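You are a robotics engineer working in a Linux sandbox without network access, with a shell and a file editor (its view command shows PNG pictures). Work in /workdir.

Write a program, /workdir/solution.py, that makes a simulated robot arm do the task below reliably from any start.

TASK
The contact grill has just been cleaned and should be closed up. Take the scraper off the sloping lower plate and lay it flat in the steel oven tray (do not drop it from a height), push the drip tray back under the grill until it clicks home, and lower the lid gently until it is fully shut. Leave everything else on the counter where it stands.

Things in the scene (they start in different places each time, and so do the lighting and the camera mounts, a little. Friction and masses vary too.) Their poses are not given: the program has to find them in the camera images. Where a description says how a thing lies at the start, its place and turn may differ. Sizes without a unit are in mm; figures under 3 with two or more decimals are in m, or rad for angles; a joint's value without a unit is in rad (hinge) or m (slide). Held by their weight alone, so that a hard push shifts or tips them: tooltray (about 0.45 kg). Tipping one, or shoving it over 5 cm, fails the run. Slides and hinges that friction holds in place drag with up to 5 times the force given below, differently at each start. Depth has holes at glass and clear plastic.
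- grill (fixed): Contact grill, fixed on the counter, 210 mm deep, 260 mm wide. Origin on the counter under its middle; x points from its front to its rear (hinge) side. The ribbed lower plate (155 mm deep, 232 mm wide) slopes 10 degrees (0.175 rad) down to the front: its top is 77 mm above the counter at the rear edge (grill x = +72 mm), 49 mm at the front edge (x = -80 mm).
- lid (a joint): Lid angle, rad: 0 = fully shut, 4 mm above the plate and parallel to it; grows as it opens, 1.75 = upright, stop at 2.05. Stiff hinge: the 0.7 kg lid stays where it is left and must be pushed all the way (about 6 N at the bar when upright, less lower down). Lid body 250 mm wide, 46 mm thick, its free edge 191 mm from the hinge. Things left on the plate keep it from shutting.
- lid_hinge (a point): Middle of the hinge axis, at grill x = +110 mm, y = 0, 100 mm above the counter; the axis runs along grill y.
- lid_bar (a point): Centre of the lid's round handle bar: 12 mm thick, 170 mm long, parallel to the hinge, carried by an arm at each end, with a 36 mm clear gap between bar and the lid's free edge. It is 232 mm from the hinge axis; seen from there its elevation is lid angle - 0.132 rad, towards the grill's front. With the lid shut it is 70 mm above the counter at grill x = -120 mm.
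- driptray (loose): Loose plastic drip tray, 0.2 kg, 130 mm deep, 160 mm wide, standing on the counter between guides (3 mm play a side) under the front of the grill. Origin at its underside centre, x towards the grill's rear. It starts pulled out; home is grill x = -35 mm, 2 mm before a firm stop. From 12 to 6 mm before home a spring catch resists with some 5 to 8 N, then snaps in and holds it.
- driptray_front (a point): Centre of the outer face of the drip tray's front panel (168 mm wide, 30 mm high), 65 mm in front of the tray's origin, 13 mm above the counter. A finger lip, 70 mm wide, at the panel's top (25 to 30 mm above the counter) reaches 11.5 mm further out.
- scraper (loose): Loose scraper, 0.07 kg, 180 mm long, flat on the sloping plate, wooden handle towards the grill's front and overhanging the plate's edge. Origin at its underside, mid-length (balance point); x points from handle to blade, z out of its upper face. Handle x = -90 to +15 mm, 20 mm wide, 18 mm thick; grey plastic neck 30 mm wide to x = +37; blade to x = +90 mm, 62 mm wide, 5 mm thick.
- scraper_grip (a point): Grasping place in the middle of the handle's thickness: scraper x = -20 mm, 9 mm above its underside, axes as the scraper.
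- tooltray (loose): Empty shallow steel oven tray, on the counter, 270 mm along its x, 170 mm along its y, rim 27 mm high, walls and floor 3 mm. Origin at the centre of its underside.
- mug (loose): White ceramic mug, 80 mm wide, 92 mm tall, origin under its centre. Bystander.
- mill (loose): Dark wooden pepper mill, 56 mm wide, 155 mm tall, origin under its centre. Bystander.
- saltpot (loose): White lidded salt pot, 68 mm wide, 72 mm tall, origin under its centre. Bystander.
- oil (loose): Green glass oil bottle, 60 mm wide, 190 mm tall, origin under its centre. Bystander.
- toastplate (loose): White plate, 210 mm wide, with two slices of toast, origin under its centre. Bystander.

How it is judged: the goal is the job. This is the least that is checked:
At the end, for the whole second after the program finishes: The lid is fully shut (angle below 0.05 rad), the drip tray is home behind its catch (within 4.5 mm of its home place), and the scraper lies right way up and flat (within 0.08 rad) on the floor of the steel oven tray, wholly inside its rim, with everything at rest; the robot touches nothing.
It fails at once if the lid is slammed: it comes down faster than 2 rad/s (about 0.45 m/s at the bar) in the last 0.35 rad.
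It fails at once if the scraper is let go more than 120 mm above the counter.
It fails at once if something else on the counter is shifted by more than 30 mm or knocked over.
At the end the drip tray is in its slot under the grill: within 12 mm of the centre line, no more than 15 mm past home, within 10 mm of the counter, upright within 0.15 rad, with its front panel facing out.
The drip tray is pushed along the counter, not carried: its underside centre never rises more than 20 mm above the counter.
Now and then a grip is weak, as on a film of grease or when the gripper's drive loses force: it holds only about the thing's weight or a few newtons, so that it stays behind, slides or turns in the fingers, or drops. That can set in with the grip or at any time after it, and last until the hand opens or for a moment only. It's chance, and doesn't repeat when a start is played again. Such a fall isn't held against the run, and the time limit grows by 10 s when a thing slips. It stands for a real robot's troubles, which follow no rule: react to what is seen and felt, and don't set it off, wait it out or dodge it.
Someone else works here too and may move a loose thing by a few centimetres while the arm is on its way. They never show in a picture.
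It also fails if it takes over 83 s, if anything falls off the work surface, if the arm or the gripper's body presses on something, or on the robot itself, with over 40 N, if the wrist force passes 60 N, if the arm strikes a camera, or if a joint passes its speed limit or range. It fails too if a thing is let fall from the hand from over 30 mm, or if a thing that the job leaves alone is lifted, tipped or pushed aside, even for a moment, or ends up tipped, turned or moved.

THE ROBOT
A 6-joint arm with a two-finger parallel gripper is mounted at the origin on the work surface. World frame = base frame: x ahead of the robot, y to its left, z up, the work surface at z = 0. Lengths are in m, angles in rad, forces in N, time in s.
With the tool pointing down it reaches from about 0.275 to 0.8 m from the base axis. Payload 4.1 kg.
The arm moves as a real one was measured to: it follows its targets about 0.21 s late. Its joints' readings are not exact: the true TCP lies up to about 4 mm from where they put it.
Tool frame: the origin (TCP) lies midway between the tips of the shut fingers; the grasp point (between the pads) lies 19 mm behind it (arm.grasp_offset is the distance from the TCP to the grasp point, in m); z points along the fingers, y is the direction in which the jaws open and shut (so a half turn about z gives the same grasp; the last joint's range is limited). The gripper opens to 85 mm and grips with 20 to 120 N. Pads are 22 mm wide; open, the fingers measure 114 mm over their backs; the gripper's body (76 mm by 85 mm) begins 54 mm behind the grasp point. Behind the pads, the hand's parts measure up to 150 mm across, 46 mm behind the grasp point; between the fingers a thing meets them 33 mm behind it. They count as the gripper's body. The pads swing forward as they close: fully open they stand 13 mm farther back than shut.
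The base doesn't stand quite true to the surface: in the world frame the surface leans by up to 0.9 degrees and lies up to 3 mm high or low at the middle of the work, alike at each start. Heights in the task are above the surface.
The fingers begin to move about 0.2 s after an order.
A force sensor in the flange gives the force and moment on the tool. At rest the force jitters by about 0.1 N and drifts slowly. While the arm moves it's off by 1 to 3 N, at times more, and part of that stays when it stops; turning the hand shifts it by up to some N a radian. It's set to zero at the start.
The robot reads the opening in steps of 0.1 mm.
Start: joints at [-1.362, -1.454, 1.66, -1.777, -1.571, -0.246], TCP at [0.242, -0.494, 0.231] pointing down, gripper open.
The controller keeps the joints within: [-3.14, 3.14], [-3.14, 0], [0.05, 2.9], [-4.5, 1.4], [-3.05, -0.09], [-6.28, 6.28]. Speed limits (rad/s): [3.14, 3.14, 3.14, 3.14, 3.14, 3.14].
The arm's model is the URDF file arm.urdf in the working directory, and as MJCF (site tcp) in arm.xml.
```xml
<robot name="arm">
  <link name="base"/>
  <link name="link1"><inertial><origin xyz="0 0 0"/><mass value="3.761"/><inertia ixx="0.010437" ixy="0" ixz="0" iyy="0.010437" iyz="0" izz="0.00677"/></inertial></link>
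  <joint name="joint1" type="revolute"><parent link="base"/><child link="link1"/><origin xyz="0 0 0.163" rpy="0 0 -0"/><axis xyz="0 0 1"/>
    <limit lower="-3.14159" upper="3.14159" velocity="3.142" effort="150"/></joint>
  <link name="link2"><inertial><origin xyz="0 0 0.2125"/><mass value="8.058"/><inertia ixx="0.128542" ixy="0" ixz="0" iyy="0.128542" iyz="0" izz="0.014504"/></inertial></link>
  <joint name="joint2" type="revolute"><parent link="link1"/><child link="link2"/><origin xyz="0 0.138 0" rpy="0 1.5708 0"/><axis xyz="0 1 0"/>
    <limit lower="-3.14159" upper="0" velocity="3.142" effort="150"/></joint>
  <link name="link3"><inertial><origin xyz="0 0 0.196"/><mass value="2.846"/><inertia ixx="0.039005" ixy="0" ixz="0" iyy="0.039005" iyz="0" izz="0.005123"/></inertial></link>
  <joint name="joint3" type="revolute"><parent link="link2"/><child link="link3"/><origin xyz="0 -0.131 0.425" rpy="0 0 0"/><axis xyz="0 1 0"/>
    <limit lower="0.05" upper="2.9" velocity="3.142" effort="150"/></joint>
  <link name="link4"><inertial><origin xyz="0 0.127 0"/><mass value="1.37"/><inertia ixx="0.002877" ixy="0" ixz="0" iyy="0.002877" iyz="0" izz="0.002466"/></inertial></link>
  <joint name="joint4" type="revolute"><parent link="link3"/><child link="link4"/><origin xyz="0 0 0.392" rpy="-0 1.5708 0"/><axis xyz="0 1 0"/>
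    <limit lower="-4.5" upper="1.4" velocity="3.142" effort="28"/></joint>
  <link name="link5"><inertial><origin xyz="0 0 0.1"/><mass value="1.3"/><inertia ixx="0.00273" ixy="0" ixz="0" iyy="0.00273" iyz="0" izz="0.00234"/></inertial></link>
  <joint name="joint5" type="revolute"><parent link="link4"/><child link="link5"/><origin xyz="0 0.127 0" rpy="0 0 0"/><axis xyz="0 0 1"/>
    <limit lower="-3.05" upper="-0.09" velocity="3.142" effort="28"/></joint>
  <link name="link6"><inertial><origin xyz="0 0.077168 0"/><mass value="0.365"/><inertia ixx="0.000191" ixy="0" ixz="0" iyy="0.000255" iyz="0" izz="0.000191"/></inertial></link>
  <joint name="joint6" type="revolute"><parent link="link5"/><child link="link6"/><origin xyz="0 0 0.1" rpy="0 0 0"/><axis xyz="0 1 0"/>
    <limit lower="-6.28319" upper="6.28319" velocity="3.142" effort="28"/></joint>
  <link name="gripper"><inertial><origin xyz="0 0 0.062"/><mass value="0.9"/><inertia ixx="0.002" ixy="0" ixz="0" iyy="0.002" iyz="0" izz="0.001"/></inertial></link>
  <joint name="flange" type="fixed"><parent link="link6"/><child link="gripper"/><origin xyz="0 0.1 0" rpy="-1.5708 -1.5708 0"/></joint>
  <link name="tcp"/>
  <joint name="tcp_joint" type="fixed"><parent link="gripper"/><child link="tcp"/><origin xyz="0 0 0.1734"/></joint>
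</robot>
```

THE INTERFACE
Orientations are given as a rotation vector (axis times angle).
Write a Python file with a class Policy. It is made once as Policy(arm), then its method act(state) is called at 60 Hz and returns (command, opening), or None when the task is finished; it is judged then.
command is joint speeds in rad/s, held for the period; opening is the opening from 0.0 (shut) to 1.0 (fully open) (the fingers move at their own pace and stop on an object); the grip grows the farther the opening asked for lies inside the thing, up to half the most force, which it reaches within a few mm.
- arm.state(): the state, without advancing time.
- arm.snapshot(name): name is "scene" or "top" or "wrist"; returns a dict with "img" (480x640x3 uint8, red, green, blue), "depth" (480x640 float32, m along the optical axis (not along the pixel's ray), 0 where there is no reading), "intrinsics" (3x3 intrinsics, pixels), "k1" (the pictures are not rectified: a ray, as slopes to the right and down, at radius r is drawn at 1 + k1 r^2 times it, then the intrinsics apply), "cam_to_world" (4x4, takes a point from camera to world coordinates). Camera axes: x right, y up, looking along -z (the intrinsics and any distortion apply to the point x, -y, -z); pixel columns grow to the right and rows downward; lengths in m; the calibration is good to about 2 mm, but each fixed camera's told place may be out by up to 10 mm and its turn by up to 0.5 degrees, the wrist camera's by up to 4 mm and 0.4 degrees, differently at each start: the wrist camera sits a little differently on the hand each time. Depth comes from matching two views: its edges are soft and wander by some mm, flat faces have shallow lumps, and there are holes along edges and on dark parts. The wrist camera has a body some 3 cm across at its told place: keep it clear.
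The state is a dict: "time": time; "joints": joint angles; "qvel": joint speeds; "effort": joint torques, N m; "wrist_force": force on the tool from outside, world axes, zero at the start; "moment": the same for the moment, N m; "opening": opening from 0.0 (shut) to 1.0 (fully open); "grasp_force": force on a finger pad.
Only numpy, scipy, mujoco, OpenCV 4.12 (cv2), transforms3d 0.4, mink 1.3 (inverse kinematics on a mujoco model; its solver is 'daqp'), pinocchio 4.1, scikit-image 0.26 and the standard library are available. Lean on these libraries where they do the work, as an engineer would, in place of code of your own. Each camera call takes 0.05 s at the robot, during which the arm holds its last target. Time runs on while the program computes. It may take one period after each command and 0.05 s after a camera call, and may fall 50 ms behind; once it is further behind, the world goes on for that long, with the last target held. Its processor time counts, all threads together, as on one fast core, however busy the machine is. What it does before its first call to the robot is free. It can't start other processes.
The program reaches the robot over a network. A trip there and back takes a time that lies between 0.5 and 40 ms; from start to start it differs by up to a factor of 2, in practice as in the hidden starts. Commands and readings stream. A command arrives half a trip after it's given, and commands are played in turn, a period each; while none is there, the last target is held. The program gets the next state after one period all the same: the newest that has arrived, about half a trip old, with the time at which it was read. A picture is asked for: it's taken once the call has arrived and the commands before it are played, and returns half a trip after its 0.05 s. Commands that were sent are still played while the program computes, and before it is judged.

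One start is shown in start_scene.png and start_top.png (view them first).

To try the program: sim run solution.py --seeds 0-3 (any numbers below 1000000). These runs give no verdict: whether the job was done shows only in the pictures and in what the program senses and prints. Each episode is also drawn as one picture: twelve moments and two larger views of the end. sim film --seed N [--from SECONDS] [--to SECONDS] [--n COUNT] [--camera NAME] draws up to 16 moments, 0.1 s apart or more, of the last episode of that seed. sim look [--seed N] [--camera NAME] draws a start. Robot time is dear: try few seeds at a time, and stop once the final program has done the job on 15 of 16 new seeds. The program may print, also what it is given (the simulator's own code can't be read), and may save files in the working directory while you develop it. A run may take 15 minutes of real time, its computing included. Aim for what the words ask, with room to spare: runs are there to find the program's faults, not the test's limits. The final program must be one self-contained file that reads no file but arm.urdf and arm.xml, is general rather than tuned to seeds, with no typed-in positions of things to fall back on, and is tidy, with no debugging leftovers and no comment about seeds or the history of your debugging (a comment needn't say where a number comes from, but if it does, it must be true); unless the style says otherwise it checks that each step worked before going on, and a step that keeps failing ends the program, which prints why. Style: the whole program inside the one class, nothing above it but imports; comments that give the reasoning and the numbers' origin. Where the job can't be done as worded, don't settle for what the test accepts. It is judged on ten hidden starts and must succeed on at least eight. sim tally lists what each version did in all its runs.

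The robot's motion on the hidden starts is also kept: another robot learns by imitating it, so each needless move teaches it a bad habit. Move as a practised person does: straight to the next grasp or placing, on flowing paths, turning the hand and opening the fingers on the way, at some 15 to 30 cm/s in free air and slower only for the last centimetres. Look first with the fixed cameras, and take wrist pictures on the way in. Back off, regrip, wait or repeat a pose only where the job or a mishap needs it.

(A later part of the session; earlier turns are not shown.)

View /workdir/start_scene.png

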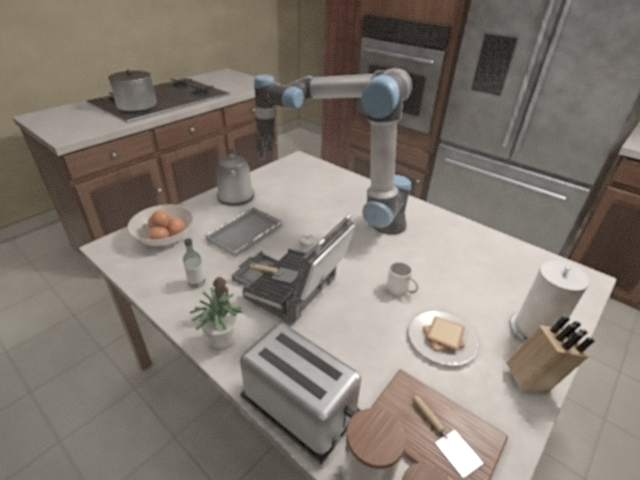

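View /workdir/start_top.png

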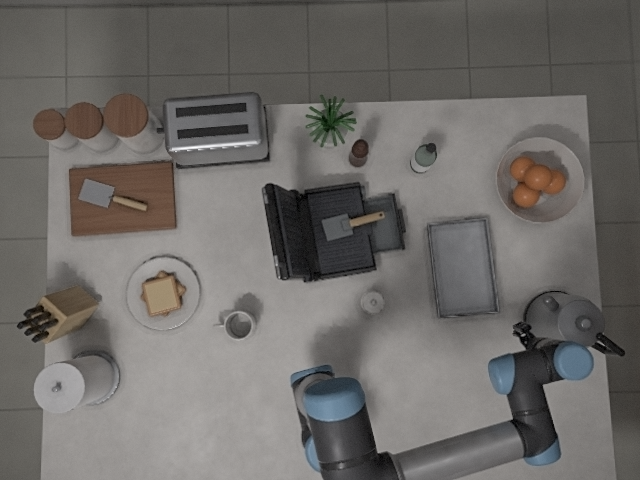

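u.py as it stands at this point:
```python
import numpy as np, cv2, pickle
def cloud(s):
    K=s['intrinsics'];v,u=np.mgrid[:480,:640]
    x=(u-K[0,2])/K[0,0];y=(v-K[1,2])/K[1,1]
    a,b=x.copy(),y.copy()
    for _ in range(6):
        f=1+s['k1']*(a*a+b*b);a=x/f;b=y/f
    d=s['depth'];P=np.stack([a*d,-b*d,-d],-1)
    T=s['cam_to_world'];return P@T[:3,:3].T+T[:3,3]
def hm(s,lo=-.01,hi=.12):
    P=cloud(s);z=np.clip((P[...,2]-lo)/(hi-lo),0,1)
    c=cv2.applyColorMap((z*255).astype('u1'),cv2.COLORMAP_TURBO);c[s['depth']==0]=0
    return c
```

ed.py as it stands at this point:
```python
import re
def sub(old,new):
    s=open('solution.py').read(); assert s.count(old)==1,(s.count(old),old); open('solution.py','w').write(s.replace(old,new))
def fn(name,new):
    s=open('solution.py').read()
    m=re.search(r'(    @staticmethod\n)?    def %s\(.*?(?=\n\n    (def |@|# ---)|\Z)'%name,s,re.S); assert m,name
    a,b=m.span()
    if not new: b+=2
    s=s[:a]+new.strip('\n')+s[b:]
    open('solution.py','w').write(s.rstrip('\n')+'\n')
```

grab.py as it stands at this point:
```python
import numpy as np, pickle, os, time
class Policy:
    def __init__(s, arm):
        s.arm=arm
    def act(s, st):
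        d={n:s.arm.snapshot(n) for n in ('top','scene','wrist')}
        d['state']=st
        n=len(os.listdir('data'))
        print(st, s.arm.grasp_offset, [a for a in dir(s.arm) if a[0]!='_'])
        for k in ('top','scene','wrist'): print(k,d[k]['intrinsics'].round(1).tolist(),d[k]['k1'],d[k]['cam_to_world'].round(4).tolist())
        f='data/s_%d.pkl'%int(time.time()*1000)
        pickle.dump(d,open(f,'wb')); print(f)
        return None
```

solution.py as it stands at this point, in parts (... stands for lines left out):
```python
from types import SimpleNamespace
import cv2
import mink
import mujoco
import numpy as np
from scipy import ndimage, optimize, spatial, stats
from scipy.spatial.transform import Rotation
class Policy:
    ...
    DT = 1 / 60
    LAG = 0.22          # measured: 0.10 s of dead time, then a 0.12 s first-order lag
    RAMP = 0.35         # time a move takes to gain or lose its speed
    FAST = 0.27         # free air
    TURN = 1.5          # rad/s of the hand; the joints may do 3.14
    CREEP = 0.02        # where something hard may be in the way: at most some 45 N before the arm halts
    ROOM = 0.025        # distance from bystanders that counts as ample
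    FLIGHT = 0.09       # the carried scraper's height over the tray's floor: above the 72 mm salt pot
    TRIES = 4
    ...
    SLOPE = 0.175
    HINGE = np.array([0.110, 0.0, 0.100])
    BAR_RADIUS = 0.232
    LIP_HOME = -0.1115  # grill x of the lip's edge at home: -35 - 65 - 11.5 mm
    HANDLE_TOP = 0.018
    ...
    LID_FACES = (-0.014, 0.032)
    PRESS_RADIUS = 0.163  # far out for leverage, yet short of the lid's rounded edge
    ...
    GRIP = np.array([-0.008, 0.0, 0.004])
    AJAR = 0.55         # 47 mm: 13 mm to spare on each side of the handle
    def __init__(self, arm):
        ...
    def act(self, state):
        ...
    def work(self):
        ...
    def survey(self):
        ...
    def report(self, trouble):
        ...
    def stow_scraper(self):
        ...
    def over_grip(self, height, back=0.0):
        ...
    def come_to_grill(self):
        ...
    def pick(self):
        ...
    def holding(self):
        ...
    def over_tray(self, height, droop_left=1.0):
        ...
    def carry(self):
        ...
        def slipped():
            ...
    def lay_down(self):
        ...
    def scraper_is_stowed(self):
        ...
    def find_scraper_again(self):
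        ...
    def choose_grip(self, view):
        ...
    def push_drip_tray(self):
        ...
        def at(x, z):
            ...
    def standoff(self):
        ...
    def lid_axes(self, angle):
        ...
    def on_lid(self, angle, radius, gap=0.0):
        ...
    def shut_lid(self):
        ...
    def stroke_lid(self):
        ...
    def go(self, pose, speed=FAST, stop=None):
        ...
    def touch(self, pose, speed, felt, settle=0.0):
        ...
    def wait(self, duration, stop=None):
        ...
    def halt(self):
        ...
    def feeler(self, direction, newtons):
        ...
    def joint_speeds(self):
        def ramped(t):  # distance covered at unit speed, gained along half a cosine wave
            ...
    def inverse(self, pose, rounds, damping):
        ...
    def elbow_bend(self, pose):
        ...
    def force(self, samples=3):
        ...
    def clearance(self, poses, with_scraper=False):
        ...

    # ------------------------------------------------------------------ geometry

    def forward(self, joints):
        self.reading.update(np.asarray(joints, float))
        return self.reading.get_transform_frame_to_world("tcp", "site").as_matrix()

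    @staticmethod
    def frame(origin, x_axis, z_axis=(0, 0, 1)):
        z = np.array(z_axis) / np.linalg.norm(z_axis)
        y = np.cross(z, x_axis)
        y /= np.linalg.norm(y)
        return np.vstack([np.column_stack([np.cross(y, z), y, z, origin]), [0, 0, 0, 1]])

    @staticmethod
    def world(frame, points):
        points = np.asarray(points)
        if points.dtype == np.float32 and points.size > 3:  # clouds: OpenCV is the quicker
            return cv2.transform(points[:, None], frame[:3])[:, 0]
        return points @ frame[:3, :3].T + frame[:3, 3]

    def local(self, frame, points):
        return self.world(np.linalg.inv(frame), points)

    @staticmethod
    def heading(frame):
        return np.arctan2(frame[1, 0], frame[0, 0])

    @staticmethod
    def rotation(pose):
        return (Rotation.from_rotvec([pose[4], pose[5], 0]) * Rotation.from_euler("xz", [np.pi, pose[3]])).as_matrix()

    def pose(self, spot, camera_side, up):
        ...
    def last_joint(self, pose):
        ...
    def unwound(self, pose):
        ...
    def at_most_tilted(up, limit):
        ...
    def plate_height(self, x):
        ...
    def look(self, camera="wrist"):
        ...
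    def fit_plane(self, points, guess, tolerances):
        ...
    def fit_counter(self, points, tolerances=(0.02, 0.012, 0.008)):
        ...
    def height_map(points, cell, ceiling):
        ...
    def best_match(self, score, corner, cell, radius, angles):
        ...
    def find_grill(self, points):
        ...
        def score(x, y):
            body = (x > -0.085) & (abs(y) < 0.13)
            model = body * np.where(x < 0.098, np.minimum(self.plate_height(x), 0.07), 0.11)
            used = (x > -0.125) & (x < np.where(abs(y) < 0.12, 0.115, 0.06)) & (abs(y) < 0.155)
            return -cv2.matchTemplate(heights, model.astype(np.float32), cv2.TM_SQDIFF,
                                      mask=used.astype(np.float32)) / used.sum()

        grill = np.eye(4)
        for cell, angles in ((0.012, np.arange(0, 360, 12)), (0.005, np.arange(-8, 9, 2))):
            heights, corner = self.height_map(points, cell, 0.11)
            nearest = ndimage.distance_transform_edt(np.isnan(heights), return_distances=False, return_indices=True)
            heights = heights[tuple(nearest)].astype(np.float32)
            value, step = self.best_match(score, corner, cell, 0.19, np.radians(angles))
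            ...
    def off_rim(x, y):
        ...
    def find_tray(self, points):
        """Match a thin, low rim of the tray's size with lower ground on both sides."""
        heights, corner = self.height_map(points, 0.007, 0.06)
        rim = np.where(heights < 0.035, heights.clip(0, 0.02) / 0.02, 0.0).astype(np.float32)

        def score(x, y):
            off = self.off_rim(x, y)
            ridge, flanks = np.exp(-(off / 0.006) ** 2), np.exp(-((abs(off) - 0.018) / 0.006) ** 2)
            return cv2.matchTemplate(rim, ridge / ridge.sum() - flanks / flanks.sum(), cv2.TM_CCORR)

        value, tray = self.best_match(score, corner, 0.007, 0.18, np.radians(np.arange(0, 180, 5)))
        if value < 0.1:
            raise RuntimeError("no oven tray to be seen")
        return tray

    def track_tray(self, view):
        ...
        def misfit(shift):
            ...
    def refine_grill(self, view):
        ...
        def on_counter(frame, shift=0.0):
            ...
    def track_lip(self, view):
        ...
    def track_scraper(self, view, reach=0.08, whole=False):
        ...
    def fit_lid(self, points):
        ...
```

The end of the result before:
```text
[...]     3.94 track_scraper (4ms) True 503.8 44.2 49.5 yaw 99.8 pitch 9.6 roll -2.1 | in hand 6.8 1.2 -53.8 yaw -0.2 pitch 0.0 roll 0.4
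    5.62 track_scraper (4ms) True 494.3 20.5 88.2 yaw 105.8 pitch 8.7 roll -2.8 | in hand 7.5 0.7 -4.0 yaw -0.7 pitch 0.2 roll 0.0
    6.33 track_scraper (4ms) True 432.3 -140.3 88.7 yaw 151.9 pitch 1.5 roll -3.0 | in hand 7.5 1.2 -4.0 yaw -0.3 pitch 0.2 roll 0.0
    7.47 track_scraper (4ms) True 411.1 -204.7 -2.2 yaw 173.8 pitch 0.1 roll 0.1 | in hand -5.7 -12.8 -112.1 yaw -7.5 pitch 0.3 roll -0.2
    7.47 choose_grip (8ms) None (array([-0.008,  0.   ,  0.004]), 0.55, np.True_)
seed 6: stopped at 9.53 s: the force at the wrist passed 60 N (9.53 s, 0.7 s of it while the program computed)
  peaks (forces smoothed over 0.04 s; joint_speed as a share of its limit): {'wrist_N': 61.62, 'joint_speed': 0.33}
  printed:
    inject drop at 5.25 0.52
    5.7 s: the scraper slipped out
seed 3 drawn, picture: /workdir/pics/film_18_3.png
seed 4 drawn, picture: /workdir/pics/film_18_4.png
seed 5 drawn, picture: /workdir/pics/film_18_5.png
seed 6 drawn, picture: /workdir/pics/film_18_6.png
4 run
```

```bash
cd /workdir; sim film --seed 6 --from 5.4 --to 9.6 --n 12 --camera wrist
```

View /workdir/pics/film_18_6.png

```text
picture: /workdir/pics/part_1_6.png
```

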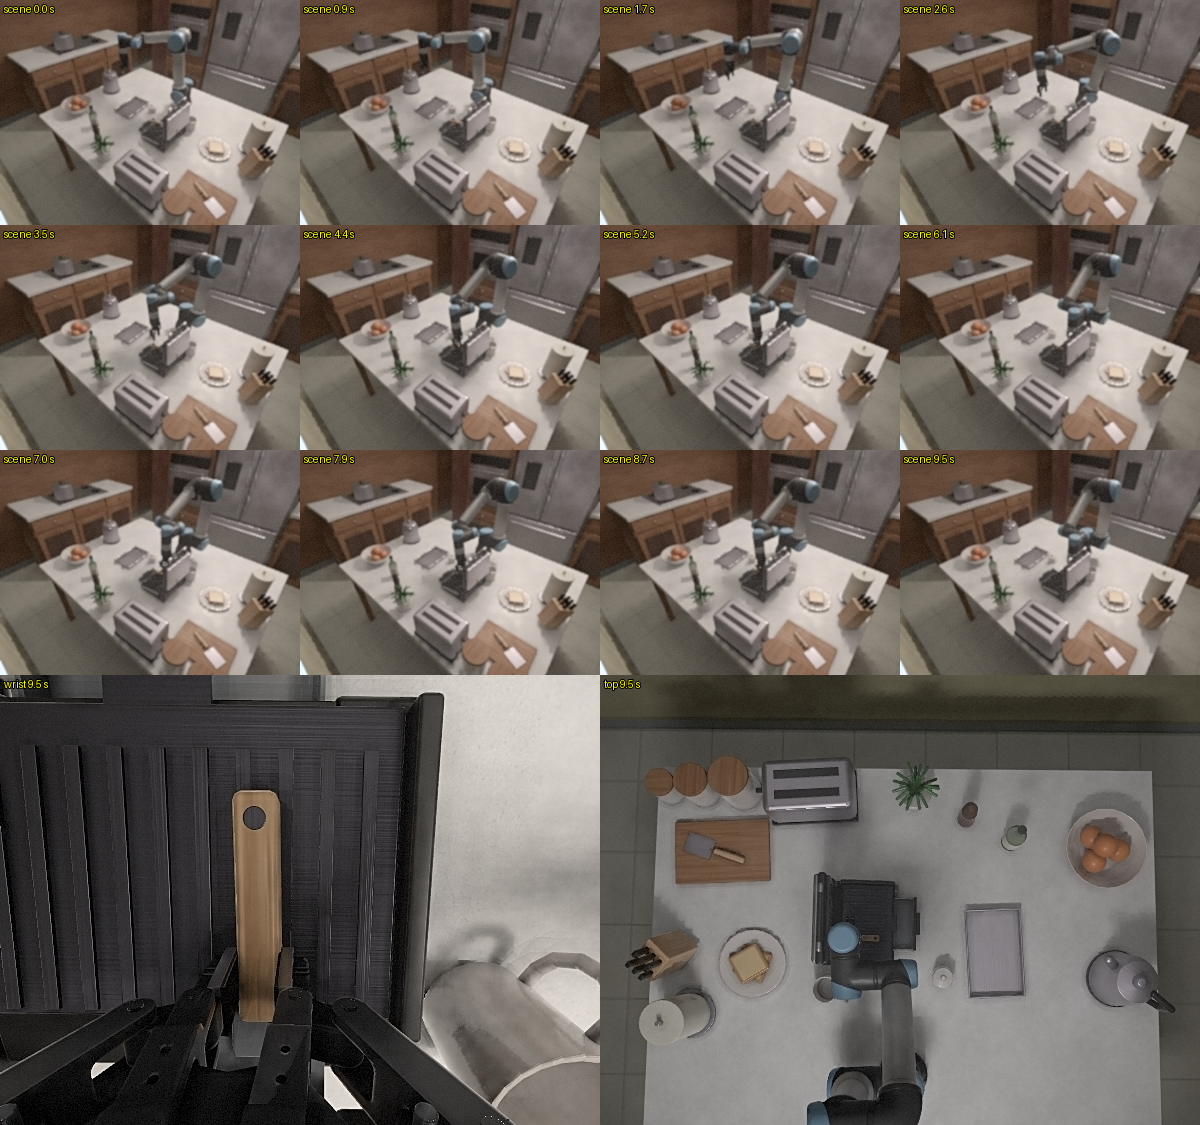

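View /workdir/pics/part_1_6.png

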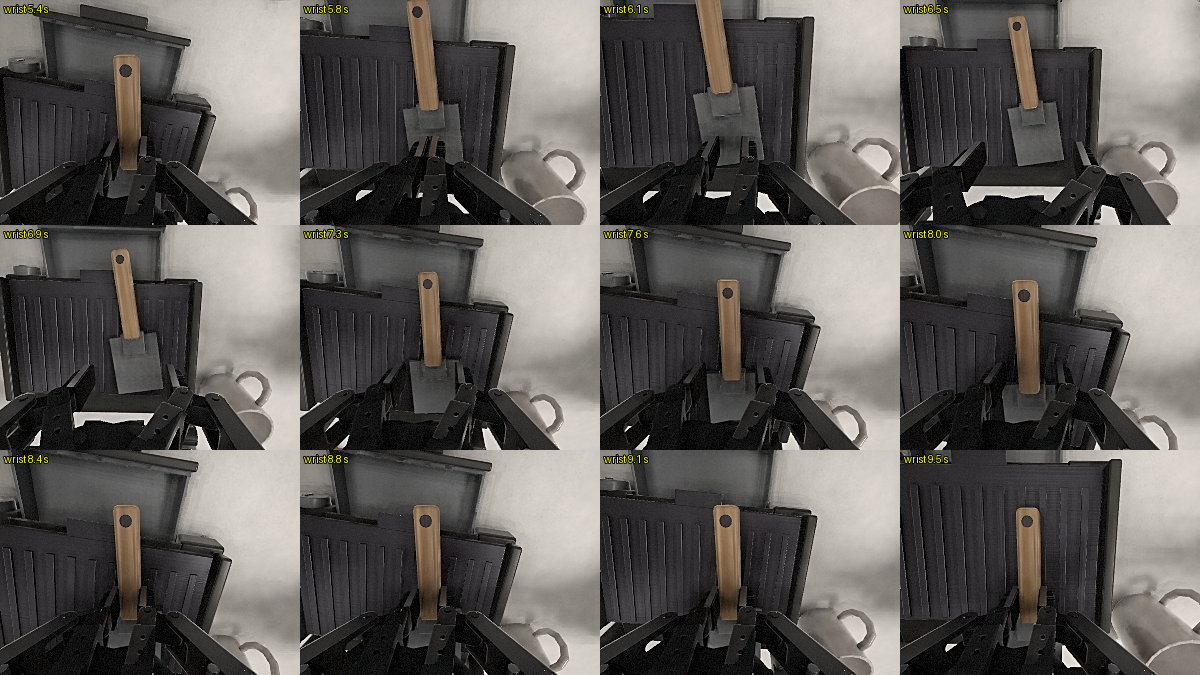

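```bash
cd /workdir; rm data/r_*; cat > grab.py <<'E'
import numpy as np, pickle, time
class Policy:
    def __init__(s, arm): s.arm=arm
    def act(s, st):
        d={n:s.arm.snapshot(n) for n in ('top','scene','wrist')}; d['state']=st
        f='data/s_%d.pkl'%(time.time()*1e6%1e11); pickle.dump(d,open(f,'wb')); print(f)
E
sim run grab.py --seeds 6-25 > g.txt; python - <<'E'
import re,os
for s,f in re.findall(r'seed (\d+): ran.*?(data/s_\d+.pkl)',open('g.txt').read(),re.S): os.rename(f,'data/s%02d.pkl'%int(s))
E
cat > off2.py <<'E'
import pickle,numpy as np,time,glob,solution,cv2
from u import hm
np.set_printoptions(precision=1,suppress=True,linewidth=200)
class A:
    def snapshot(s,n): return s.q[n]
R=[]
for f in sorted(glob.glob('data/s??.pkl')):
    d=pickle.load(open(f,'rb'));a=A();P=solution.Policy(a);a.q=d;P.hand=P.forward(d['state']['joints'])
    vals=[];bm=P.best_match
    def w(*k): r=bm(*k);vals.append(r[0]);return r
    P.best_match=w;t=time.process_time();P.survey();t=time.process_time()-t
    D=lambda F:np.r_[F[:3,3]*1e3,np.degrees([P.heading(F)])]
    print(f,'%.2fs'%t,D(P.grill),D(P.tray),'lid %.2f'%P.lid_angle,'%.4f'%(-vals[1])**.5,np.round(vals[2:],2).tolist())
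    p=d['top'];I=hm(p,-.015,.06)
    for F,(a_,b_) in ((P.tray,(.135,.085)),(P.grill,(.105,.13))):
        c=P.local(p['cam_to_world'],P.world(F,[[x*a_,y*b_,.02] for x,y in((1,1),(1,-1),(-1,-1),(-1,1))]));K=p['intrinsics']
        for u in np.c_[c[:,0]/-c[:,2]*K[0,0]+K[0,2],c[:,1]/c[:,2]*K[1,1]+K[1,2]]: cv2.circle(I,tuple(u.astype(int)),3,(255,255,255),-1)
    I=I[120:360,60:540].copy();cv2.putText(I,f[6:8],(5,20),0,.7,(255,255,255),2);R.append(I)
cv2.imwrite('m.png',np.vstack([np.hstack(R[i:i+4]) for i in range(0,20,4)]))
E
python off2.py
```

View /workdir/m.png

```text
data/s06.pkl 0.43s [462.5 106.2  -4.3  88. ] [ 374.  -297.7   -1.6    5. ] lid 1.73 0.0125 [0.3100000023841858]
data/s07.pkl 0.39s [438.5  97.8   2.6  82. ] [ 437.  -373.2    3.8  175. ] lid 2.01 0.0133 [0.38999998569488525]
data/s08.pkl 0.36s [504.3  34.9   4.3 106. ] [ 528.  -336.9    5.6   10. ] lid 1.78 0.0119 [0.3400000035762787]
data/s09.pkl 0.25s [518.8 -25.8   0.7 106. ] [ 423.  -435.6    1.2  175. ] lid 1.80 0.0126 [0.3199999928474426]
data/s10.pkl 0.26s [541.   59.4  -2.8  80. ] [ 598.  -252.2   -4.   175. ] lid 1.76 0.0118 [0.33000001311302185]
data/s11.pkl 0.35s [532.4  25.3  -1.6  76. ] [ 591.  -313.    -0.8   10. ] lid 1.89 0.0136 [0.3499999940395355]
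data/s12.pkl 0.37s [539.4 152.4  -9.9  80. ] [ 563.  -261.1  -11.3    5. ] lid 1.85 0.0133 [0.3100000023841858]
data/s13.pkl 0.42s [587.5 155.4   9.3  86. ] [ 514.  -228.     8.3  175. ] lid 1.85 0.0126 [0.3400000035762787]
data/s14.pkl 0.38s [594.  105.2  -1.6 110. ] [ 458.  -421.9   -0.6    0. ] lid 1.76 0.0124 [0.3799999952316284]
data/s15.pkl 0.39s [553.2  55.6  -0.6  76. ] [ 472.  -255.    -1.4  175. ] lid 1.80 0.0138 [0.3499999940395355]
data/s16.pkl 0.42s [587.4 122.7  -3.9  88. ] [ 451.  -411.7   -0.6   10. ] lid 1.87 0.0131 [0.33000001311302185]
data/s17.pkl 0.40s [456.5  11.9  -6.8  90. ] [ 521.  -316.6   -7.   175. ] lid 1.87 0.0145 [0.3400000035762787]
data/s18.pkl 0.33s [594.    5.8  -4.4  78. ] [ 577.  -343.2   -5.4  175. ] lid 1.91 0.0119 [0.33000001311302185]
data/s19.pkl 0.30s [534.    9.6  -8.3  76. ] [ 507.  -330.4   -8.7  170. ] lid 1.81 0.0122 [0.36000001430511475]
data/s20.pkl 0.38s [462.  143.6  10.8  94. ] [ 444.  -284.4   14.7    0. ] lid 1.95 0.0149 [0.3499999940395355]
data/s21.pkl 0.38s [523.5  16.7  10.8  78. ] [ 423.  -260.1    8.9   -0. ] lid 1.77 0.0124 [0.28999999165534973]
data/s22.pkl 0.38s [634.4  69.7   7.5 100. ] [ 416.  -314.8    5.9  175. ] lid 1.81 0.0113 [0.28999999165534973]
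data/s23.pkl 0.38s [606.   40.1   5.1  78. ] [ 514.  -391.9    5.9  170. ] lid 1.85 0.0123 [0.36000001430511475]
data/s24.pkl 0.46s [437.5 161.5  -6.4  94. ] [ 395.  -295.4   -7.1    5. ] lid 1.73 0.0128 [0.38999998569488525]
data/s25.pkl 0.47s [445.  -51.   -5.3  90. ] [ 591.  -369.6   -3.9  175. ] lid 1.89 0.0131 [0.33000001311302185]
```

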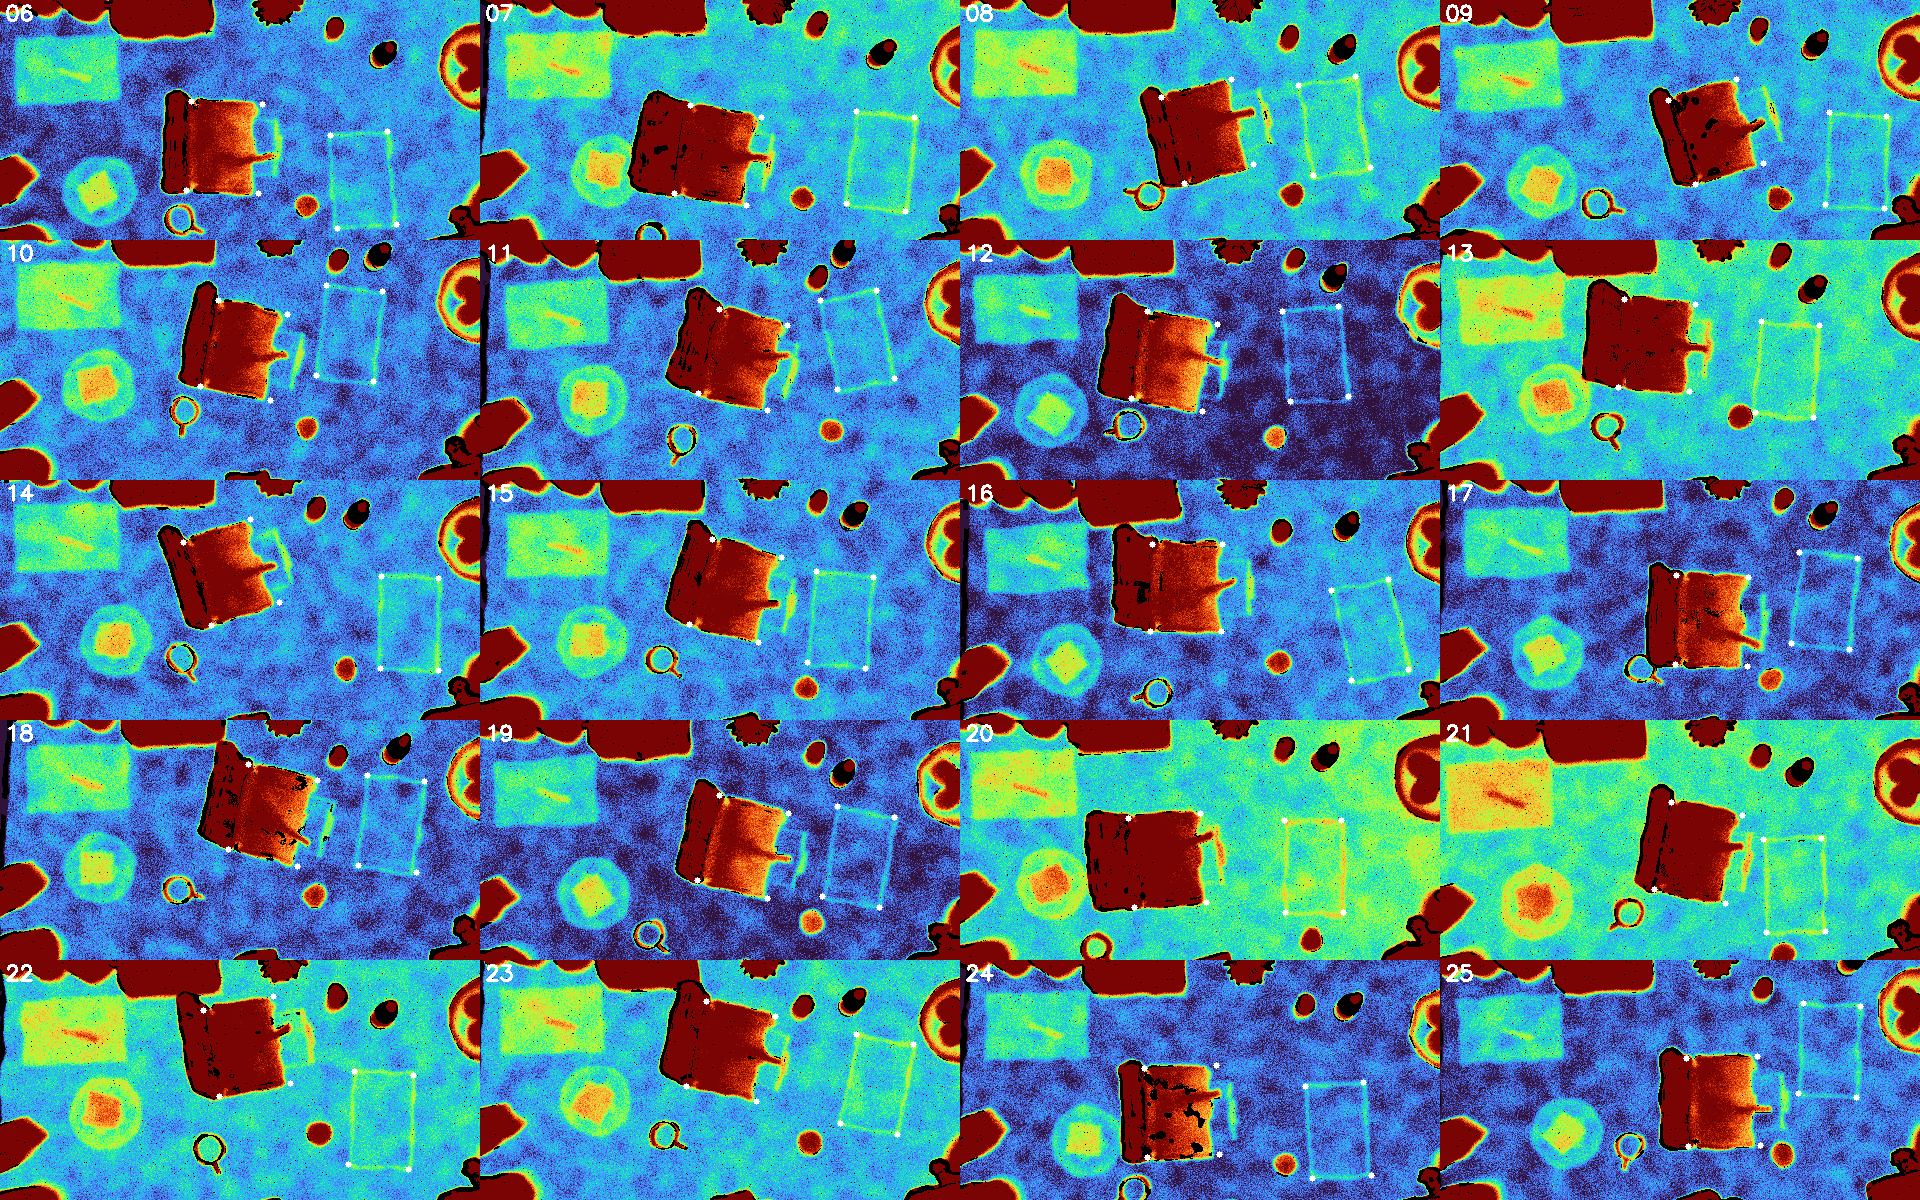

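```bash
cd /workdir; cat > mg.py <<'E'
import pickle,numpy as np,glob,solution
class A:
    def snapshot(s,n): return s.q[n]
o=[]
for f in sorted(glob.glob('data/s??.pkl')):
    d=pickle.load(open(f,'rb'));a=A();P=solution.Policy(a);a.q=d;P.hand=P.forward(d['state']['joints']);bm=P.best_match;r=[]
    def w(score,corner,cell,*k):
        M=[]
        def sc(x,y): M.append(score(x,y));return M[-1]
        out=bm(sc,corner,cell,*k);M=np.max(M,0);i,j=np.unravel_index(M.argmax(),M.shape);b=M[i,j];n=int(.06/cell);M[max(i-n,0):i+n,max(j-n,0):j+n]=-9;r.append((b,M.max()));return out
    P.best_match=w;P.survey();o.append([(-r[0][0])**.5,(-r[0][1])**.5,*r[2]])
print(np.round(o,3).T)
E
python mg.py; cat > e6.py <<'E'
from ed import *
sub('''        """Match a thin, low rim of the tray's size with lower ground on both sides."""''','''        """Match a low rim of the tray's size with lower ground on both sides.

        The worse side counts: the cutting board has much the same outline, but no hollow.
        """''')
sub('''            ridge, flanks = np.exp(-(off / 0.006) ** 2), np.exp(-((abs(off) - 0.018) / 0.006) ** 2)
            return cv2.matchTemplate(rim, ridge / ridge.sum() - flanks / flanks.sum(), cv2.TM_CCORR)
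''','''            ridge, inside, outside = (band / band.sum() for band in (
                np.exp(-(off / 0.006) ** 2), np.float32(off < -0.015), np.float32(abs(off - 0.02) < 0.006)))
            return np.minimum(*(cv2.matchTemplate(rim, ridge - low, cv2.TM_CCORR) for low in (inside, outside)))
''')
sub("rim = np.where(heights < 0.035, heights.clip(0, 0.02) / 0.02, 0.0).astype(np.float32)","rim = np.nan_to_num(heights / 0.02).astype(np.float32)")
sub("self.height_map(points, 0.007, 0.06)","self.height_map(points, 0.007, 0.02)")
E
python e6.py; python mg.py
```

```text
[[0.014 0.013 0.013 0.013 0.013 0.014 0.014 0.012 0.012 0.015 0.014 0.015
  0.014 0.013 0.014 0.014 0.013 0.014 0.013 0.014]
 [0.024 0.023 0.024 0.024 0.025 0.024 0.023 0.023 0.024 0.024 0.024 0.025
  0.025 0.024 0.024 0.024 0.024 0.026 0.025 0.025]
 [0.313 0.386 0.342 0.324 0.328 0.35  0.313 0.341 0.38  0.347 0.328 0.34
  0.328 0.364 0.347 0.294 0.289 0.359 0.393 0.331]
 [0.289 0.22  0.26  0.249 0.243 0.21  0.214 0.24  0.233 0.189 0.204 0.222
  0.266 0.271 0.216 0.247 0.284 0.25  0.239 0.256]]
[[0.014 0.013 0.013 0.013 0.013 0.014 0.014 0.012 0.012 0.015 0.014 0.015
  0.014 0.013 0.014 0.014 0.013 0.014 0.013 0.014]
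 [0.024 0.023 0.024 0.024 0.025 0.024 0.023 0.023 0.024 0.024 0.024 0.025
  0.025 0.024 0.024 0.024 0.024 0.026 0.025 0.025]
 [0.317 0.392 0.308 0.329 0.266 0.296 0.279 0.34  0.402 0.276 0.268 0.34
  0.295 0.341 0.327 0.227 0.28  0.327 0.34  0.344]
 [0.18  0.204 0.206 0.194 0.205 0.178 0.185 0.235 0.253 0.172 0.185 0.207
  0.223 0.211 0.177 0.208 0.196 0.2   0.19  0.197]]
```

```bash
cd /workdir; sed -i 's/int(.06\/cell)/int(.15\/cell)/' mg.py; python mg.py | tail -4; python off2.py | cut -c1-100 | head -3
```

```text
 [0.317 0.392 0.308 0.329 0.266 0.296 0.279 0.34  0.402 0.276 0.268 0.34
  0.295 0.341 0.327 0.227 0.28  0.327 0.34  0.344]
 [0.18  0.191 0.197 0.194 0.194 0.175 0.185 0.235 0.193 0.172 0.183 0.186
  0.195 0.211 0.176 0.208 0.196 0.185 0.19  0.17 ]]
data/s06.pkl 0.29s [462.5 106.2  -4.3  88. ] [ 374.  -297.7   -1.6    5. ] lid 1.73 0.0125 [0.319999
data/s07.pkl 0.25s [438.5  97.8   2.6  82. ] [ 437.  -373.2    3.8  175. ] lid 2.01 0.0133 [0.389999
data/s08.pkl 0.26s [504.3  34.9   4.3 106. ] [ 528.  -336.9    5.6   10. ] lid 1.78 0.0119 [0.310000
```

```bash
cd /workdir; cat > e7.py <<'E'
from ed import *
fn('find_tray','''
    def find_tray(self, points):
        """Match four low walls around an empty floor.

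        The weakest wall counts, against the floor: the cutting board has much the same outline.
        """
        heights, corner = self.height_map(points, 0.007, 0.06)
        raised = np.nan_to_num(heights / 0.02, nan=0.5).astype(np.float32)  # from afar the thin rim shows at under 20 mm
        walls = np.where(raised < 1.75, raised.clip(0, 1), np.float32(0))

        def score(x, y):
            off = self.off_rim(x, y)
            ridge, end = np.exp(-(off / 0.006) ** 2), abs(x) - abs(y) > 0.05
            sides = [ridge * part for part in (end & (x > 0), end & (x < 0), ~end & (y > 0), ~end & (y < 0))]
            weakest = np.min([cv2.matchTemplate(walls, side / side.sum(), cv2.TM_CCORR) for side in sides], axis=0)
            floor = np.float32(off < -0.015)
            return weakest - cv2.matchTemplate(raised, floor / floor.sum(), cv2.TM_CCORR)

        value, tray = self.best_match(score, corner, 0.007, 0.168, np.radians(np.arange(0, 180, 5)))
        if value < 0.1:
            raise RuntimeError("no oven tray to be seen")
        return tray
''')
E
python e7.py; python mg.py | tail -4; python off2.py | cut -c1-100
```

```text
 [0.231 0.314 0.263 0.232 0.19  0.202 0.22  0.294 0.382 0.246 0.218 0.249
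  0.25  0.234 0.263 0.212 0.257 0.202 0.281 0.254]
 [0.225 0.209 0.201 0.209 0.157 0.184 0.205 0.206 0.189 0.222 0.201 0.191
  0.145 0.224 0.219 0.149 0.23  0.164 0.213 0.198]]
data/s06.pkl 0.32s [462.5 106.2  -4.3  88. ] [486.  556.2  -7.6 135. ] lid 1.73 0.0125 [0.2300000041
data/s07.pkl 0.34s [438.5  97.8   2.6  82. ] [ 437.  -373.2    3.8  175. ] lid 2.01 0.0133 [0.310000
data/s08.pkl 0.33s [504.3  34.9   4.3 106. ] [ 528.  -336.9    5.6    5. ] lid 1.78 0.0119 [0.259999
data/s09.pkl 0.27s [518.8 -25.8   0.7 106. ] [ 423.  -435.6    1.2  175. ] lid 1.80 0.0126 [0.230000
data/s10.pkl 0.28s [541.   59.4  -2.8  80. ] [514.  664.8  -0.4  85. ] lid 1.76 0.0118 [0.1899999976
data/s11.pkl 0.26s [532.4  25.3  -1.6  76. ] [514.  681.   -3.2 100. ] lid 1.89 0.0136 [0.2000000029
data/s12.pkl 0.27s [539.4 152.4  -9.9  80. ] [514.  676.9  -8.   85. ] lid 1.85 0.0133 [0.2199999988
data/s13.pkl 0.29s [587.5 155.4   9.3  86. ] [ 514.  -221.     8.3  175. ] lid 1.85 0.0126 [0.289999
data/s14.pkl 0.32s [594.  105.2  -1.6 110. ] [ 458.  -421.9   -0.6    0. ] lid 1.76 0.0124 [0.379999
data/s15.pkl 0.33s [553.2  55.6  -0.6  76. ] [ 472.  -255.    -1.4  175. ] lid 1.80 0.0138 [0.25]
data/s16.pkl 0.35s [587.4 122.7  -3.9  88. ] [500.  652.2  -8.3  65. ] lid 1.87 0.0131 [0.2199999988
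data/s17.pkl 0.36s [456.5  11.9  -6.8  90. ] [ 521.  -316.6   -7.   175. ] lid 1.87 0.0145 [0.25]
data/s18.pkl 0.35s [594.    5.8  -4.4  78. ] [ 577.  -343.2   -5.4  170. ] lid 1.91 0.0119 [0.25]
data/s19.pkl 0.31s [534.    9.6  -8.3  76. ] [ 507.  -337.4   -8.7  170. ] lid 1.81 0.0122 [0.230000
data/s20.pkl 0.34s [462.  143.6  10.8  94. ] [ 444.  -284.4   14.7  175. ] lid 1.95 0.0149 [0.259999
data/s21.pkl 0.33s [523.5  16.7  10.8  78. ] [528.  649.9  13.   90. ] lid 1.77 0.0124 [0.2099999934
data/s22.pkl 0.34s [634.4  69.7   7.5 100. ] [ 416.  -314.8    5.9  175. ] lid 1.81 0.0113 [0.259999
data/s23.pkl 0.33s [606.   40.1   5.1  78. ] [ 514.  -391.9    5.9  170. ] lid 1.85 0.0123 [0.200000
data/s24.pkl 0.35s [437.5 161.5  -6.4  94. ] [ 395.  -295.4   -7.1    5. ] lid 1.73 0.0128 [0.280000
data/s25.pkl 0.35s [445.  -51.   -5.3  90. ] [ 591.  -369.6   -3.9  175. ] lid 1.89 0.0131 [0.25]
```

```bash
cd /workdir; cat > e8.py <<'E'
from ed import *
fn('find_tray','''
    def find_tray(self, points):
        """Match a thin, low rim of the tray's size around an empty floor."""
        heights, corner = self.height_map(points, 0.007, 0.06)
        # The top-hat keeps ridges under 35 mm wide and so drops the cutting board, which has
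        # much the same outline. From afar the 3 mm walls show only some 10 mm high.
        ridges = cv2.morphologyEx(heights, cv2.MORPH_TOPHAT, np.ones((5, 5), np.uint8))
        walls = np.where(heights < 0.035, (ridges / 0.012).clip(0, 1), np.float32(0))
        clutter = np.float32(heights > 0.012)

        def score(x, y):
            off = self.off_rim(x, y)
            rim, floor = np.exp(-(off / 0.005) ** 2), np.float32(off < -0.015)
            return (cv2.matchTemplate(walls, rim / rim.sum(), cv2.TM_CCORR)
                    - cv2.matchTemplate(walls + clutter, floor / floor.sum(), cv2.TM_CCORR))

        value, tray = self.best_match(score, corner, 0.007, 0.168, np.radians(np.arange(0, 180, 4)))
        if value < 0.1:
            raise RuntimeError("no oven tray to be seen")
        return tray
''')
fn('height_map','''
    @staticmethod
    def height_map(points, cell, ceiling):
        """Mean height per cell, holes filled from the nearest cell; and the first cell's place."""
        corner = points[:, :2].min(0)
        index = np.round((points[:, :2] - corner) / cell).astype(int)
        shape = index.max(0) + 1
        flat = index[:, 0] * shape[1] + index[:, 1]
        count = np.bincount(flat, minlength=shape.prod()).reshape(shape)
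        total = np.bincount(flat, points[:, 2].clip(-0.01, ceiling), shape.prod()).reshape(shape)
        nearest = tuple(ndimage.distance_transform_edt(count == 0, return_distances=False, return_indices=True))
        return np.float32(total[nearest] / count[nearest]), corner
''')
sub('''            nearest = ndimage.distance_transform_edt(np.isnan(heights), return_distances=False, return_indices=True)
            heights = heights[tuple(nearest)].astype(np.float32)
''','')
E
python e8.py; python mg.py; python off2.py | cut -c1-100
```

```text
[[0.014 0.013 0.013 0.013 0.013 0.014 0.014 0.012 0.012 0.015 0.014 0.015
  0.014 0.013 0.014 0.014 0.013 0.014 0.013 0.014]
 [0.031 0.028 0.03  0.03  0.028 0.028 0.028 0.028 0.028 0.03  0.03  0.027
  0.03  0.028 0.028 0.028 0.028 0.029 0.028 0.029]
 [0.501 0.563 0.519 0.472 0.533 0.568 0.524 0.51  0.555 0.505 0.468 0.558
  0.498 0.508 0.541 0.506 0.46  0.533 0.623 0.605]
 [0.244 0.171 0.167 0.199 0.19  0.152 0.262 0.248 0.172 0.244 0.184 0.204
  0.165 0.231 0.224 0.182 0.243 0.155 0.219 0.204]]
data/s06.pkl 0.39s [462.5 106.2  -4.3  88. ] [ 374.  -290.7   -1.7    4. ] lid 1.73 0.0125 [0.5]
data/s07.pkl 0.36s [438.5  97.8   2.6  82. ] [ 437.  -373.2    3.8  172. ] lid 2.01 0.0134 [0.560000
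data/s08.pkl 0.33s [504.3  34.9   4.3 106. ] [ 528.  -336.9    5.6    8. ] lid 1.78 0.0119 [0.519999
data/s09.pkl 0.30s [518.8 -25.8   0.7 106. ] [ 423.  -435.6    1.2  176. ] lid 1.80 0.0126 [0.469999
data/s10.pkl 0.30s [541.   59.4  -2.8  80. ] [ 598.  -252.2   -4.   172. ] lid 1.76 0.0119 [0.529999
data/s11.pkl 0.28s [532.4  25.3  -1.6  76. ] [ 591.  -313.    -0.8   12. ] lid 1.89 0.0137 [0.569999
data/s12.pkl 0.29s [539.4 152.4  -9.9  80. ] [ 563.  -261.1  -11.3    4. ] lid 1.85 0.0133 [0.519999
data/s13.pkl 0.29s [587.5 155.4   9.3  86. ] [ 514.  -228.     8.3  172. ] lid 1.85 0.0126 [0.509999
data/s14.pkl 0.38s [594.  105.2  -1.6 110. ] [ 458.  -421.9   -0.6    0. ] lid 1.76 0.0125 [0.560000
data/s15.pkl 0.35s [553.2  55.6  -0.6  76. ] [ 472.  -255.    -1.4  176. ] lid 1.80 0.0138 [0.509999
data/s16.pkl 0.35s [587.4 122.7  -3.9  88. ] [ 451.  -418.7   -0.5    8. ] lid 1.87 0.0131 [0.469999
data/s17.pkl 0.36s [456.5  11.9  -6.8  90. ] [ 521.  -316.6   -7.   172. ] lid 1.87 0.0146 [0.560000
data/s18.pkl 0.29s [594.    5.8  -4.4  78. ] [ 577.  -343.2   -5.4  172. ] lid 1.91 0.0120 [0.5]
data/s19.pkl 0.36s [534.    9.6  -8.3  76. ] [ 507.  -330.4   -8.7  168. ] lid 1.81 0.0123 [0.509999
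data/s20.pkl 0.32s [462.  143.6  10.8  94. ] [ 444.  -284.4   14.7    0. ] lid 1.95 0.0149 [0.540000
data/s21.pkl 0.31s [523.5  16.7  10.8  78. ] [ 423.  -260.1    8.9   -0. ] lid 1.77 0.0124 [0.509999
data/s22.pkl 0.31s [634.4  69.7   7.5 100. ] [ 416.  -314.8    5.9  176. ] lid 1.81 0.0113 [0.460000
data/s23.pkl 0.34s [606.   40.1   5.1  78. ] [ 514.  -391.9    5.9  168. ] lid 1.85 0.0123 [0.529999
data/s24.pkl 0.36s [437.5 161.5  -6.4  94. ] [ 395.  -295.4   -7.1    4. ] lid 1.73 0.0129 [0.620000
data/s25.pkl 0.27s [445.  -51.   -5.3  90. ] [ 591.  -369.6   -3.9  176. ] lid 1.89 0.0131 [0.600000
```

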